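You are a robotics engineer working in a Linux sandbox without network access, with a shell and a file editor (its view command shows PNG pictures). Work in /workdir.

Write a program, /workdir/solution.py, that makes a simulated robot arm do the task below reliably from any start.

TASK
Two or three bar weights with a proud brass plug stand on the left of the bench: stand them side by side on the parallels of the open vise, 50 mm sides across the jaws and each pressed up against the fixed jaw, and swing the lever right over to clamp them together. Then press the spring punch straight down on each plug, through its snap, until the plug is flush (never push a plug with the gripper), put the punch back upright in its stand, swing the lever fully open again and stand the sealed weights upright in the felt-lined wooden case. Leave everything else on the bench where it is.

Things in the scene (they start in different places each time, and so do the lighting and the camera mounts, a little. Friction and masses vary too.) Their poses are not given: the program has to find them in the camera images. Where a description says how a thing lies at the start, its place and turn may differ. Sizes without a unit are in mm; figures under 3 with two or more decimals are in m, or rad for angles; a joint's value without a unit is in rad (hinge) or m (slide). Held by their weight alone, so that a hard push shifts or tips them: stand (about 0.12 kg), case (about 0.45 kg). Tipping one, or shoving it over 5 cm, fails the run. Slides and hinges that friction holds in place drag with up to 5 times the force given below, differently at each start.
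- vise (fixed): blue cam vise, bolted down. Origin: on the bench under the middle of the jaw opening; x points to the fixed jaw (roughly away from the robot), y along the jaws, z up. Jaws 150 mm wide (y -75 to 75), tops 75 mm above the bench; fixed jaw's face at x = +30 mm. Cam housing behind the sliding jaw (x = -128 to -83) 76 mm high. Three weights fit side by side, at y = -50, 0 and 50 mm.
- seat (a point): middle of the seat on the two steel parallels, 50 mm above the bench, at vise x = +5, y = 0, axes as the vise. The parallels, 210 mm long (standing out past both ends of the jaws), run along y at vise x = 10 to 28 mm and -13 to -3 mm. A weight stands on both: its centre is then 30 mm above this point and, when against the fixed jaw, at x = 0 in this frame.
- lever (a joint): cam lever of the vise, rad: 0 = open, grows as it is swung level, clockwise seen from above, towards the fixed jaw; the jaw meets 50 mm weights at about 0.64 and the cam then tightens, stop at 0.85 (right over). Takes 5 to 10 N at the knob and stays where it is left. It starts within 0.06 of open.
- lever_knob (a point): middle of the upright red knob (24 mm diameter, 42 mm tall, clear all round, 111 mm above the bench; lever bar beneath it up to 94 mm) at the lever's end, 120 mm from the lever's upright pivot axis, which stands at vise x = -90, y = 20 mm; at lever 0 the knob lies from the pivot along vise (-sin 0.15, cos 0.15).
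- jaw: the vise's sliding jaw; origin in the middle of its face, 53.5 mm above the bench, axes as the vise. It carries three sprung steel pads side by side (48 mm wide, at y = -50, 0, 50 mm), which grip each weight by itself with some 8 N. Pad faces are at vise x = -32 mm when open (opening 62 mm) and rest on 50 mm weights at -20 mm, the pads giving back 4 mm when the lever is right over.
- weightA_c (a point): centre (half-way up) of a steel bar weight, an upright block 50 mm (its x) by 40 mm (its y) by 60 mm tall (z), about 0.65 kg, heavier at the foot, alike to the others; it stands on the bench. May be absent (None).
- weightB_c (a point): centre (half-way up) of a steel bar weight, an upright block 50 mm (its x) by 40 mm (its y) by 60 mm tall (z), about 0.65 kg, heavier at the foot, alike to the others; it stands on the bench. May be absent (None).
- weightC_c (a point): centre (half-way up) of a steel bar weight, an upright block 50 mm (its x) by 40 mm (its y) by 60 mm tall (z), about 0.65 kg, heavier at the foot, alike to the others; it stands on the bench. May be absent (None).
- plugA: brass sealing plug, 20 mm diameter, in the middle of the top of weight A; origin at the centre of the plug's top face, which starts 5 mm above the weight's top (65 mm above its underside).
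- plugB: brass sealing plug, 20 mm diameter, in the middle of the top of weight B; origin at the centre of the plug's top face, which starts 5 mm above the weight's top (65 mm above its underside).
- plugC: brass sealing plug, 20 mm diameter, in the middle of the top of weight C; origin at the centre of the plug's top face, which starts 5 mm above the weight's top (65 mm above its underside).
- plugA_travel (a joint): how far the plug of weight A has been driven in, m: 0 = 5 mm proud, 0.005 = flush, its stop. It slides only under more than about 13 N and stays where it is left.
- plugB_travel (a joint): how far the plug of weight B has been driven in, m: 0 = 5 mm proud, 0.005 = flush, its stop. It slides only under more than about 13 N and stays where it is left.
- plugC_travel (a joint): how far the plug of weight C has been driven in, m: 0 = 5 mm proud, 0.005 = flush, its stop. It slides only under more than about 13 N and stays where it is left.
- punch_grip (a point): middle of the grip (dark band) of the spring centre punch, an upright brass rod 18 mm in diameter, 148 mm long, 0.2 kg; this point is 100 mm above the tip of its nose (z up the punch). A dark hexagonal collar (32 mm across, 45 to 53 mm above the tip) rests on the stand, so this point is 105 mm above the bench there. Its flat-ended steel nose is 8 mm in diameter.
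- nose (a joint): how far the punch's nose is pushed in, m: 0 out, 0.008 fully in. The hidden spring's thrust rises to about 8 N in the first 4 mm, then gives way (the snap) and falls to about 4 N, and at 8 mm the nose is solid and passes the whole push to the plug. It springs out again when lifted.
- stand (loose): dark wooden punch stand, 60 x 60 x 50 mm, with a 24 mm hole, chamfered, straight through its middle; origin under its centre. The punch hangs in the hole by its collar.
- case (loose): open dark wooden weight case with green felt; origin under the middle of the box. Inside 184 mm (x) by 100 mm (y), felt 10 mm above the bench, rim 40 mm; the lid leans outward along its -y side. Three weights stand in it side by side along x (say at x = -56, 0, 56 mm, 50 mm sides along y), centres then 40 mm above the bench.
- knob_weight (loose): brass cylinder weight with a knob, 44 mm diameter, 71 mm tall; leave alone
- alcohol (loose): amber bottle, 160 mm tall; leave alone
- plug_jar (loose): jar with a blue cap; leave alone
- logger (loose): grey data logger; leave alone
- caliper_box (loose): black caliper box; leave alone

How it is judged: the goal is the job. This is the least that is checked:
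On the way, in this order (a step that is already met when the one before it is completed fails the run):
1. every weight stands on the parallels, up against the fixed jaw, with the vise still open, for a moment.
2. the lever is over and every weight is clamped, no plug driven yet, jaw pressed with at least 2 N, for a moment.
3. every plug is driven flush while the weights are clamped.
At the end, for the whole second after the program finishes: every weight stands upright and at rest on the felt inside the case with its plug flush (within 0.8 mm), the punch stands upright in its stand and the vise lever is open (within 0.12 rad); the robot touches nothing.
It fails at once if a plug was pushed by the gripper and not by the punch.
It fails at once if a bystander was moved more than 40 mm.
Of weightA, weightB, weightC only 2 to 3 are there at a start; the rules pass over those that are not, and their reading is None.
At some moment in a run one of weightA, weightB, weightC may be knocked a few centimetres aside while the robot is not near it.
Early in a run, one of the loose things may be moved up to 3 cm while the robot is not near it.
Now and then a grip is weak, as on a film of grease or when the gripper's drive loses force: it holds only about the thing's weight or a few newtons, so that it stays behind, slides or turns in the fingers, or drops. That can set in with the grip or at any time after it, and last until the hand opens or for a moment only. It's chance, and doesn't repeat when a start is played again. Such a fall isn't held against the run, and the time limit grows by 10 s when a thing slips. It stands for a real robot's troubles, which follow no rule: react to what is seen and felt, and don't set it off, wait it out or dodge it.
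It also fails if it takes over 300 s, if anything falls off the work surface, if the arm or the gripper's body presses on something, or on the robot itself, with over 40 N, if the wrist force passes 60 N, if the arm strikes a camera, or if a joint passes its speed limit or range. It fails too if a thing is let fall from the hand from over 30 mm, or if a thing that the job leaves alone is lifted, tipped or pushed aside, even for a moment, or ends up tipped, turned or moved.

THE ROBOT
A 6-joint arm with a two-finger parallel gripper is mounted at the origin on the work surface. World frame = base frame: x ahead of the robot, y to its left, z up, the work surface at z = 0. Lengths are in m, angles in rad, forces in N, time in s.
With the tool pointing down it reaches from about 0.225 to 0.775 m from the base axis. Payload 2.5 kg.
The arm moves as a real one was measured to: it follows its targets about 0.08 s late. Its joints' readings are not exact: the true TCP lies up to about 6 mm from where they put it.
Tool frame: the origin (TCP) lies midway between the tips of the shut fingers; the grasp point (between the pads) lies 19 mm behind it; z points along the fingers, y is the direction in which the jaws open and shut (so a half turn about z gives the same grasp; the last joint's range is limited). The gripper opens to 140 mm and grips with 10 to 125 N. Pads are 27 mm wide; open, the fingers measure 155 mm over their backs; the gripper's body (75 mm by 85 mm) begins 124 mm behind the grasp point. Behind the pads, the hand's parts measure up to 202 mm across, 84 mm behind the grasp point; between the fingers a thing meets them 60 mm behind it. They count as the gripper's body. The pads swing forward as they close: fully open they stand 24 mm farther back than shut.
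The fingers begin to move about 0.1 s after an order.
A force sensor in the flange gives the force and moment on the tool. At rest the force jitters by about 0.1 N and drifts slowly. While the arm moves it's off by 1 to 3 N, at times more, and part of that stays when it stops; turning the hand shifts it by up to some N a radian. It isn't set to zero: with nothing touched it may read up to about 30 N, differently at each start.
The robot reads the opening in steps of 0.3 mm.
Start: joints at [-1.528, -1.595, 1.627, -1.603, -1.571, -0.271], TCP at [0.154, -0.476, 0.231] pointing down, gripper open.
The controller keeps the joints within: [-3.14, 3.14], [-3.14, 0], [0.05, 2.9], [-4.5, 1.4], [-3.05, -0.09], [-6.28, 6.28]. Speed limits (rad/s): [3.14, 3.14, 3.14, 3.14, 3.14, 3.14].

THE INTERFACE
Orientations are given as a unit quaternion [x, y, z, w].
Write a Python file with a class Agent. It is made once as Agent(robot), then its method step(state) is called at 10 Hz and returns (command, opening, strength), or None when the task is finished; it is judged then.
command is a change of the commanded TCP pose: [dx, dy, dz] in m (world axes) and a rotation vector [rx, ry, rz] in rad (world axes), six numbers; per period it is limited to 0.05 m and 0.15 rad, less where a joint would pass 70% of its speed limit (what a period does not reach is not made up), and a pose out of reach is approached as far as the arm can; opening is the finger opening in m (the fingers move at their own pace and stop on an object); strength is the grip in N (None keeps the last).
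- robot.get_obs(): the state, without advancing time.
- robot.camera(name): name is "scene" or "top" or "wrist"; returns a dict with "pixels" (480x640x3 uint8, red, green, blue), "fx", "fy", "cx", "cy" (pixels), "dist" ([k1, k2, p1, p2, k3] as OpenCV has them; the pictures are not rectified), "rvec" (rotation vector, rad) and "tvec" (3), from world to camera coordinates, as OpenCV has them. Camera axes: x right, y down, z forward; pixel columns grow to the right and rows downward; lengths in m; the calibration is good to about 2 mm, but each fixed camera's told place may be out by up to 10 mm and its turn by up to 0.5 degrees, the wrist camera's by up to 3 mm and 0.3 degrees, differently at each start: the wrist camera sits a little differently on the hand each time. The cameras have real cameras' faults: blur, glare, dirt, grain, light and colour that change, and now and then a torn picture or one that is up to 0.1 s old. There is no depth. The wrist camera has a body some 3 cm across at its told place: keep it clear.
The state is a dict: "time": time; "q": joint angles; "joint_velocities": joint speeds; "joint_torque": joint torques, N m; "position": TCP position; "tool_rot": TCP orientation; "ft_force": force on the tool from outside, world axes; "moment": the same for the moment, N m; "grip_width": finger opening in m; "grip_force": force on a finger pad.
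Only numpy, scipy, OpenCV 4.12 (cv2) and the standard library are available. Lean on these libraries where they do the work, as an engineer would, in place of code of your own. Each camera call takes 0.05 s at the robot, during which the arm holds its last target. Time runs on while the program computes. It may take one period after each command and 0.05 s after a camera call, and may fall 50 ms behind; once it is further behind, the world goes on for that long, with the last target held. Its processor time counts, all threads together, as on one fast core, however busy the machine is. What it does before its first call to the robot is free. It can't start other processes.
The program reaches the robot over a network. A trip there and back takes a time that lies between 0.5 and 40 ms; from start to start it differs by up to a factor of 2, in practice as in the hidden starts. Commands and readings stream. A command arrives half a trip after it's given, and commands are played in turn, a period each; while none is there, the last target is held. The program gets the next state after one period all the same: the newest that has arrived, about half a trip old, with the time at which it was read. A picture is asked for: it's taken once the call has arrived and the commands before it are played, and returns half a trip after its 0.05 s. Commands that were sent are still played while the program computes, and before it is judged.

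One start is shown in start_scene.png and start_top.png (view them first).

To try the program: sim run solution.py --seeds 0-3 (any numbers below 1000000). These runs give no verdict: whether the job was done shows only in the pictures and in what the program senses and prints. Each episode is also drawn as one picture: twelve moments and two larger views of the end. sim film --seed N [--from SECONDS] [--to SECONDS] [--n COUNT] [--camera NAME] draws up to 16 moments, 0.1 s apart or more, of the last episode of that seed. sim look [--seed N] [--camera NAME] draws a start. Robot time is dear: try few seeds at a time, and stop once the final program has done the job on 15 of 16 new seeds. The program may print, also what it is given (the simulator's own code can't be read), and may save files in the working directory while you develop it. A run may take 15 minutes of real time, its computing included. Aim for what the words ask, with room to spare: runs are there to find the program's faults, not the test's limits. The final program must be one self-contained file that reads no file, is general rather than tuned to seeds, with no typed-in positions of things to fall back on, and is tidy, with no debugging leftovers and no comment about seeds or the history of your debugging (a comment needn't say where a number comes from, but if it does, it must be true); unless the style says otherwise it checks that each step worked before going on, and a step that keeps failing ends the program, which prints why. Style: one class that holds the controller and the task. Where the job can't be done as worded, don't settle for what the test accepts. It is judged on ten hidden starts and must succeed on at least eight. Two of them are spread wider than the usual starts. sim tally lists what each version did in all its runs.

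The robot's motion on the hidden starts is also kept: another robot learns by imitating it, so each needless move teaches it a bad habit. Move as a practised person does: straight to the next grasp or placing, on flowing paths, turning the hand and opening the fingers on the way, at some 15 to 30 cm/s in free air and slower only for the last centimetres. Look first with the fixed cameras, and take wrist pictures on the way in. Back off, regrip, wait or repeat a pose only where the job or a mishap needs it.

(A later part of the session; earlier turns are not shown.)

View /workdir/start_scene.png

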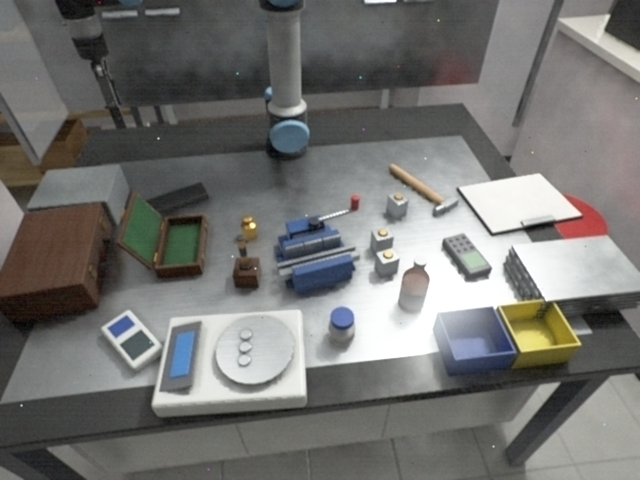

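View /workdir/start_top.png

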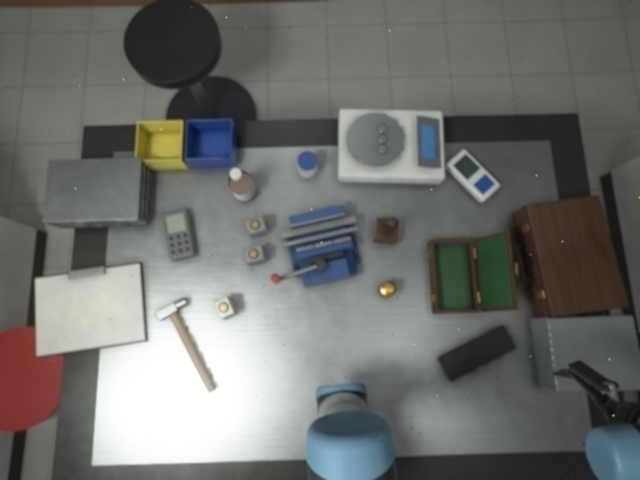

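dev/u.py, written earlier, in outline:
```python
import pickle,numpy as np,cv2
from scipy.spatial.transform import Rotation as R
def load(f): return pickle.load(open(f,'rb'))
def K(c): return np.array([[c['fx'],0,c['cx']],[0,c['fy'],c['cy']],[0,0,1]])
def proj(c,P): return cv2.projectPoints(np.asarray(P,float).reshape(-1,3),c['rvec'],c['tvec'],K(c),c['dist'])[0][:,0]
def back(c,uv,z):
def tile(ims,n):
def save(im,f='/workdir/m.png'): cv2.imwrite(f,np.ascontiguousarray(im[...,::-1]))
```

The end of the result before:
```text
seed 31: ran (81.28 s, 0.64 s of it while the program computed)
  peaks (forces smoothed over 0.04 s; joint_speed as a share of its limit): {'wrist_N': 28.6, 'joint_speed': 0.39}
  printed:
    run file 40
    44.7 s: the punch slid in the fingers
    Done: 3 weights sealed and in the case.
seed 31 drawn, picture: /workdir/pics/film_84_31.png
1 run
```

```bash
cd /workdir; sim run solution.py --seeds 100-107
```

```text
seed 100: ran (73.72 s, 0.92 s of it while the program computed)
  peaks (forces smoothed over 0.04 s; joint_speed as a share of its limit): {'wrist_N': 27.06, 'joint_speed': 0.5}
  printed:
    59.1 s: the weight slipped out of the fingers
    Done: 3 weights sealed and in the case.
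seed 101: ran (51.84 s, 0.46 s of it while the program computed)
  peaks (forces smoothed over 0.04 s; joint_speed as a share of its limit): {'wrist_N': 24.66, 'joint_speed': 0.33}
  printed:
    Done: 2 weights sealed and in the case.
seed 102: ran (51.87 s, 0.47 s of it while the program computed)
  peaks (forces smoothed over 0.04 s; joint_speed as a share of its limit): {'wrist_N': 24.63, 'joint_speed': 0.37}
  printed:
    Done: 2 weights sealed and in the case.
seed 103: ran (52.71 s, 0.53 s of it while the program computed)
  peaks (forces smoothed over 0.04 s; joint_speed as a share of its limit): {'wrist_N': 23.82, 'joint_speed': 0.36}
  printed:
    Done: 2 weights sealed and in the case.
seed 104: ran (52.39 s, 0.53 s of it while the program computed)
  peaks (forces smoothed over 0.04 s; joint_speed as a share of its limit): {'wrist_N': 24.39, 'joint_speed': 0.45}
  printed:
    Done: 2 weights sealed and in the case.
seed 105: ran (52.38 s, 0.39 s of it while the program computed)
  peaks (forces smoothed over 0.04 s; joint_speed as a share of its limit): {'wrist_N': 22.36, 'joint_speed': 0.51}
  printed:
    Done: 2 weights sealed and in the case.
seed 106: ran (71.58 s, 0.56 s of it while the program computed)
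  peaks (forces smoothed over 0.04 s; joint_speed as a share of its limit): {'wrist_N': 27.89, 'joint_speed': 0.35}
  printed:
    35.5 s: the punch slid in the fingers
    Done: 3 weights sealed and in the case.
seed 107: ran (73.06 s, 0.62 s of it while the program computed)
  peaks (forces smoothed over 0.04 s; joint_speed as a share of its limit): {'wrist_N': 25.93, 'joint_speed': 0.42}
  printed:
    57.5 s: the weight slipped out of the fingers
    Done: 3 weights sealed and in the case.
seed 100 drawn, picture: /workdir/pics/film_92_100.png
seed 101 drawn, picture: /workdir/pics/film_92_101.png
seed 102 drawn, picture: /workdir/pics/film_92_102.png
seed 103 drawn, picture: /workdir/pics/film_92_103.png
seed 104 drawn, picture: /workdir/pics/film_92_104.png
seed 105 drawn, picture: /workdir/pics/film_92_105.png
seed 106 drawn, picture: /workdir/pics/film_92_106.png
seed 107 drawn, picture: /workdir/pics/film_92_107.png
8 run
```

```bash
cd /workdir; sim run solution.py --seeds 108-115; cd dev; python3 -c "
from u import *
import glob
for n,r in (('m',range(100,108)),('n',range(108,116))):
  ims=[]
  for s in r:
    im=cv2.imread(glob.glob(f'../pics/film_*_{s}.png')[0]);ims.append(np.hstack([np.vstack([im[:225,:300],im[450:675,900:]]),im[675:,150:480],im[675:,720:1090]])[...,::-1])
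  save(tile(ims,2),f'/workdir/{n}.png')"
```

View /workdir/m.png

View /workdir/n.png

```text
seed 108: ran (55.13 s, 0.61 s of it while the program computed)
  peaks (forces smoothed over 0.04 s; joint_speed as a share of its limit): {'wrist_N': 24.7, 'joint_speed': 0.37}
  printed:
    5.8 s: the weight slipped out of the fingers
    Done: 2 weights sealed and in the case.
seed 109: ran (137.66 s, 9.57 s of it while the program computed)
  peaks (forces smoothed over 0.04 s; joint_speed as a share of its limit): {'wrist_N': 47.84, 'joint_speed': 0.65}
  printed:
    35.7 s: the fingers did not close on the punch
    66.5 s: the punch slipped out of the fingers
    Done: 3 weights sealed and in the case.
seed 110: ran (57.76 s, 0.58 s of it while the program computed)
  peaks (forces smoothed over 0.04 s; joint_speed as a share of its limit): {'wrist_N': 24.7, 'joint_speed': 0.41}
  printed:
    5.8 s: the weight slipped out of the fingers
    Done: 2 weights sealed and in the case.
seed 111: stopped at 27.72 s: the force at the wrist passed 60 N (27.72 s, 0.48 s of it while the program computed)
  peaks (forces smoothed over 0.04 s; joint_speed as a share of its limit): {'wrist_N': 62.12, 'joint_speed': 0.58}
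  printed:
    12.7 s: the weight slipped out of the fingers
    18.8 s: a weight is not on its seat
seed 112: ran (52.53 s, 0.48 s of it while the program computed)
  peaks (forces smoothed over 0.04 s; joint_speed as a share of its limit): {'wrist_N': 28.42, 'joint_speed': 0.39}
  printed:
    Done: 2 weights sealed and in the case.
seed 113: ran (53.15 s, 0.47 s of it while the program computed)
  peaks (forces smoothed over 0.04 s; joint_speed as a share of its limit): {'wrist_N': 26.95, 'joint_speed': 0.43}
  printed:
    Done: 2 weights sealed and in the case.
seed 114: ran (66.43 s, 0.66 s of it while the program computed)
  peaks (forces smoothed over 0.04 s; joint_speed as a share of its limit): {'wrist_N': 59.7, 'joint_speed': 0.51}
  printed:
    Done: 2 weights sealed and in the case.
seed 115: ran (54.65 s, 1.24 s of it while the program computed)
  peaks (forces smoothed over 0.04 s; joint_speed as a share of its limit): {'wrist_N': 26.85, 'joint_speed': 0.37}
  printed:
    Done: 2 weights sealed and in the case.
seed 108 drawn, picture: /workdir/pics/film_100_108.png
seed 109 drawn, picture: /workdir/pics/film_100_109.png
seed 110 drawn, picture: /workdir/pics/film_100_110.png
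seed 111 drawn, picture: /workdir/pics/film_100_111.png
seed 112 drawn, picture: /workdir/pics/film_100_112.png
seed 113 drawn, picture: /workdir/pics/film_100_113.png
seed 114 drawn, picture: /workdir/pics/film_100_114.png
seed 115 drawn, picture: /workdir/pics/film_100_115.png
8 run
```

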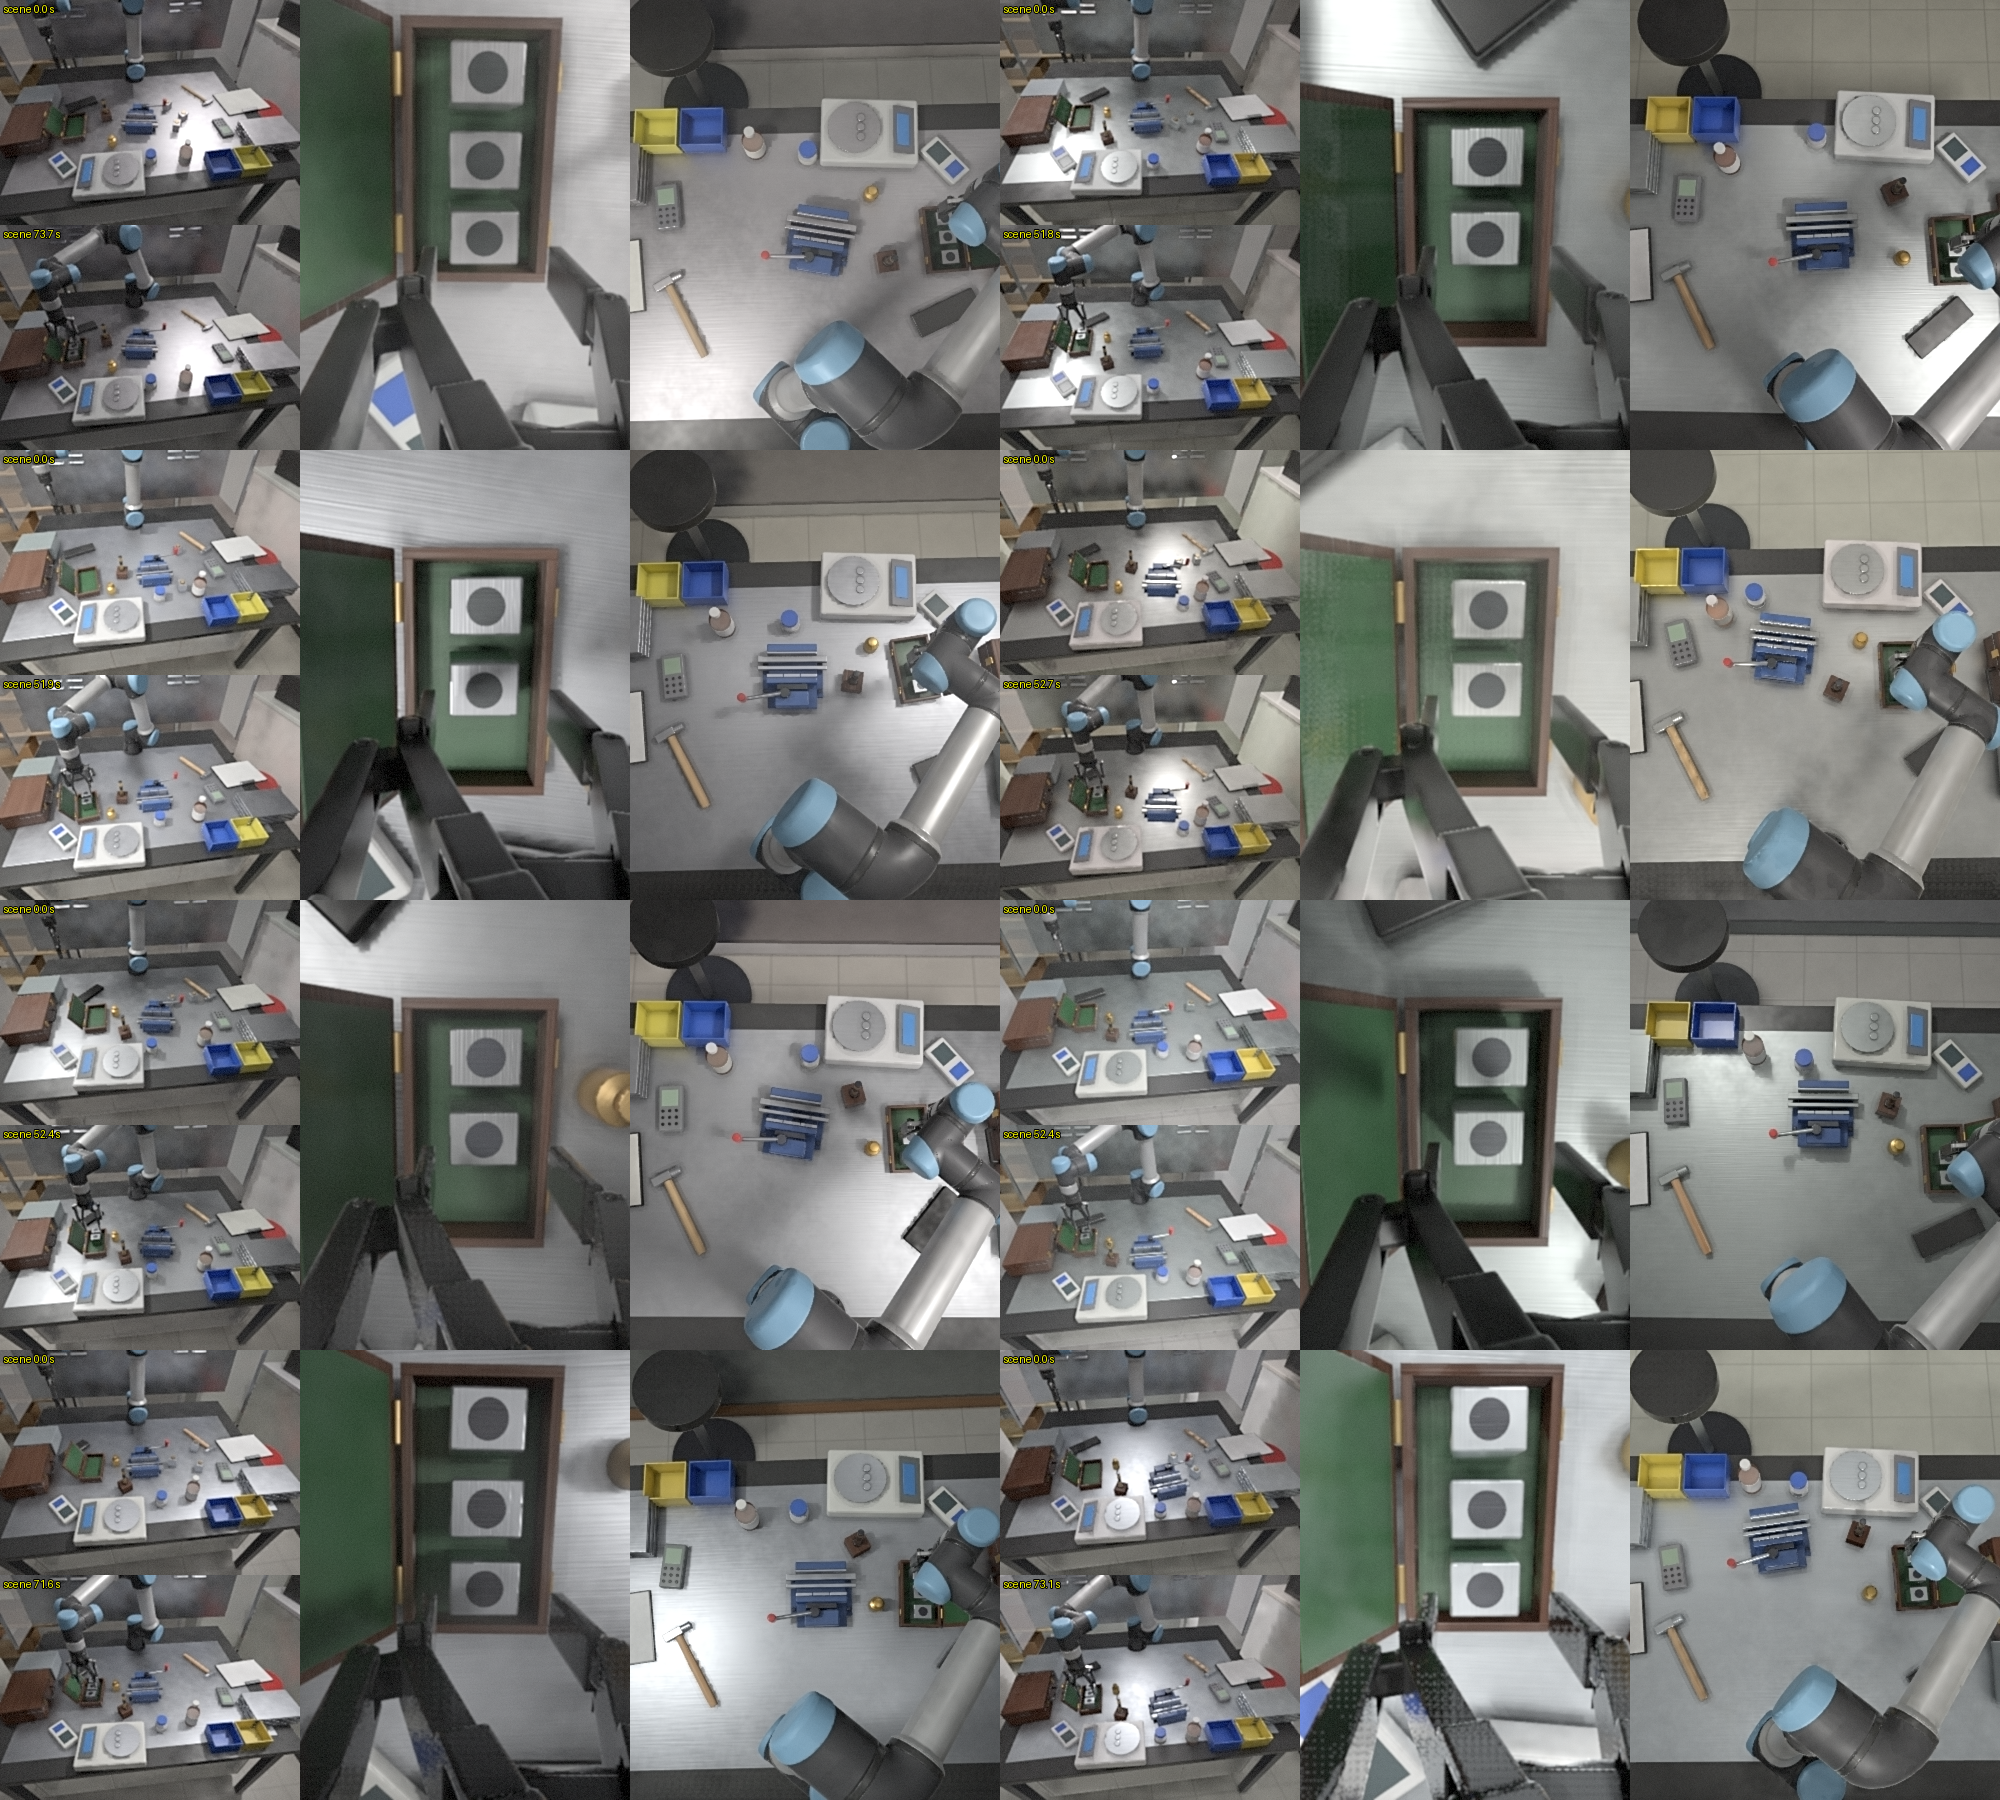

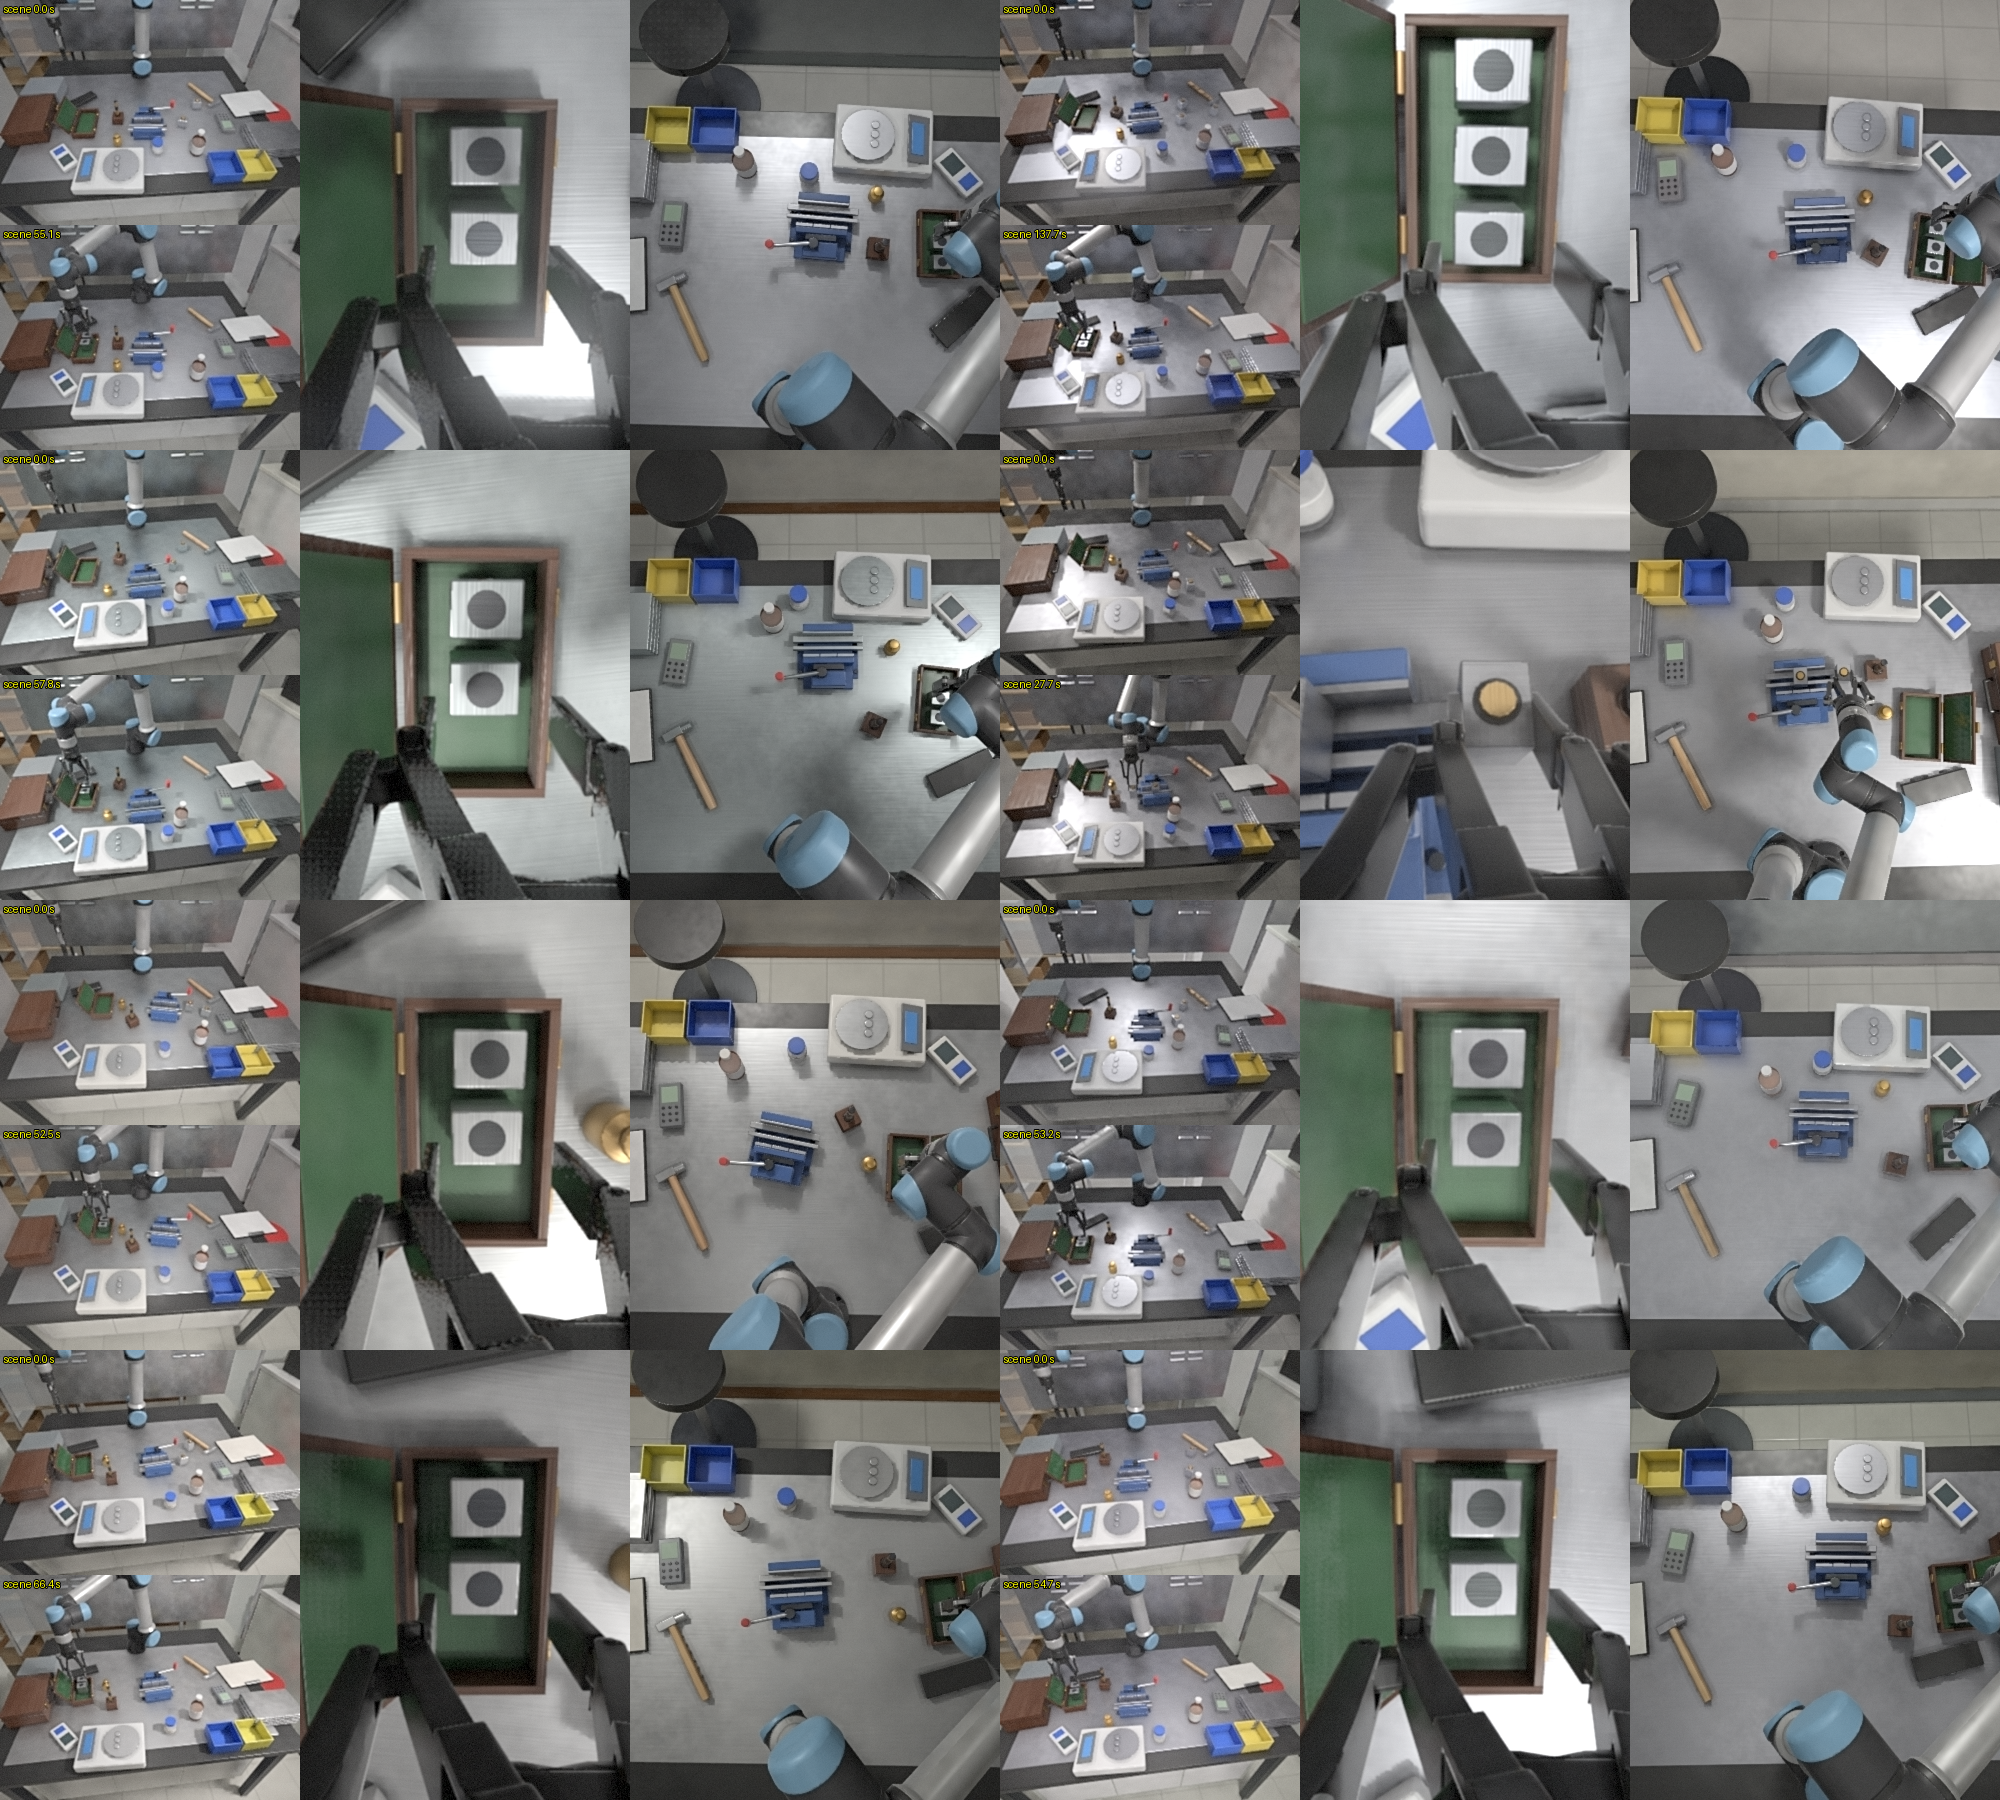

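```bash
cd /workdir; sim film --seed 109 --from 31.5 --to 36 --n 12 --camera wrist; sim film --seed 111 --from 8 --to 27.7 --n 12 --camera wrist; sim film --seed 114 --from 3 --to 30 --n 16 --camera wrist; ls -t pics | head -3
```

View /workdir/pics/part_2_109.png

View /workdir/pics/part_3_111.png

View /workdir/pics/part_4_114.png

```text
picture: /workdir/pics/part_2_109.png
picture: /workdir/pics/part_3_111.png
picture: /workdir/pics/part_4_114.png
part_4_114.png
part_3_111.png
part_2_109.png
```

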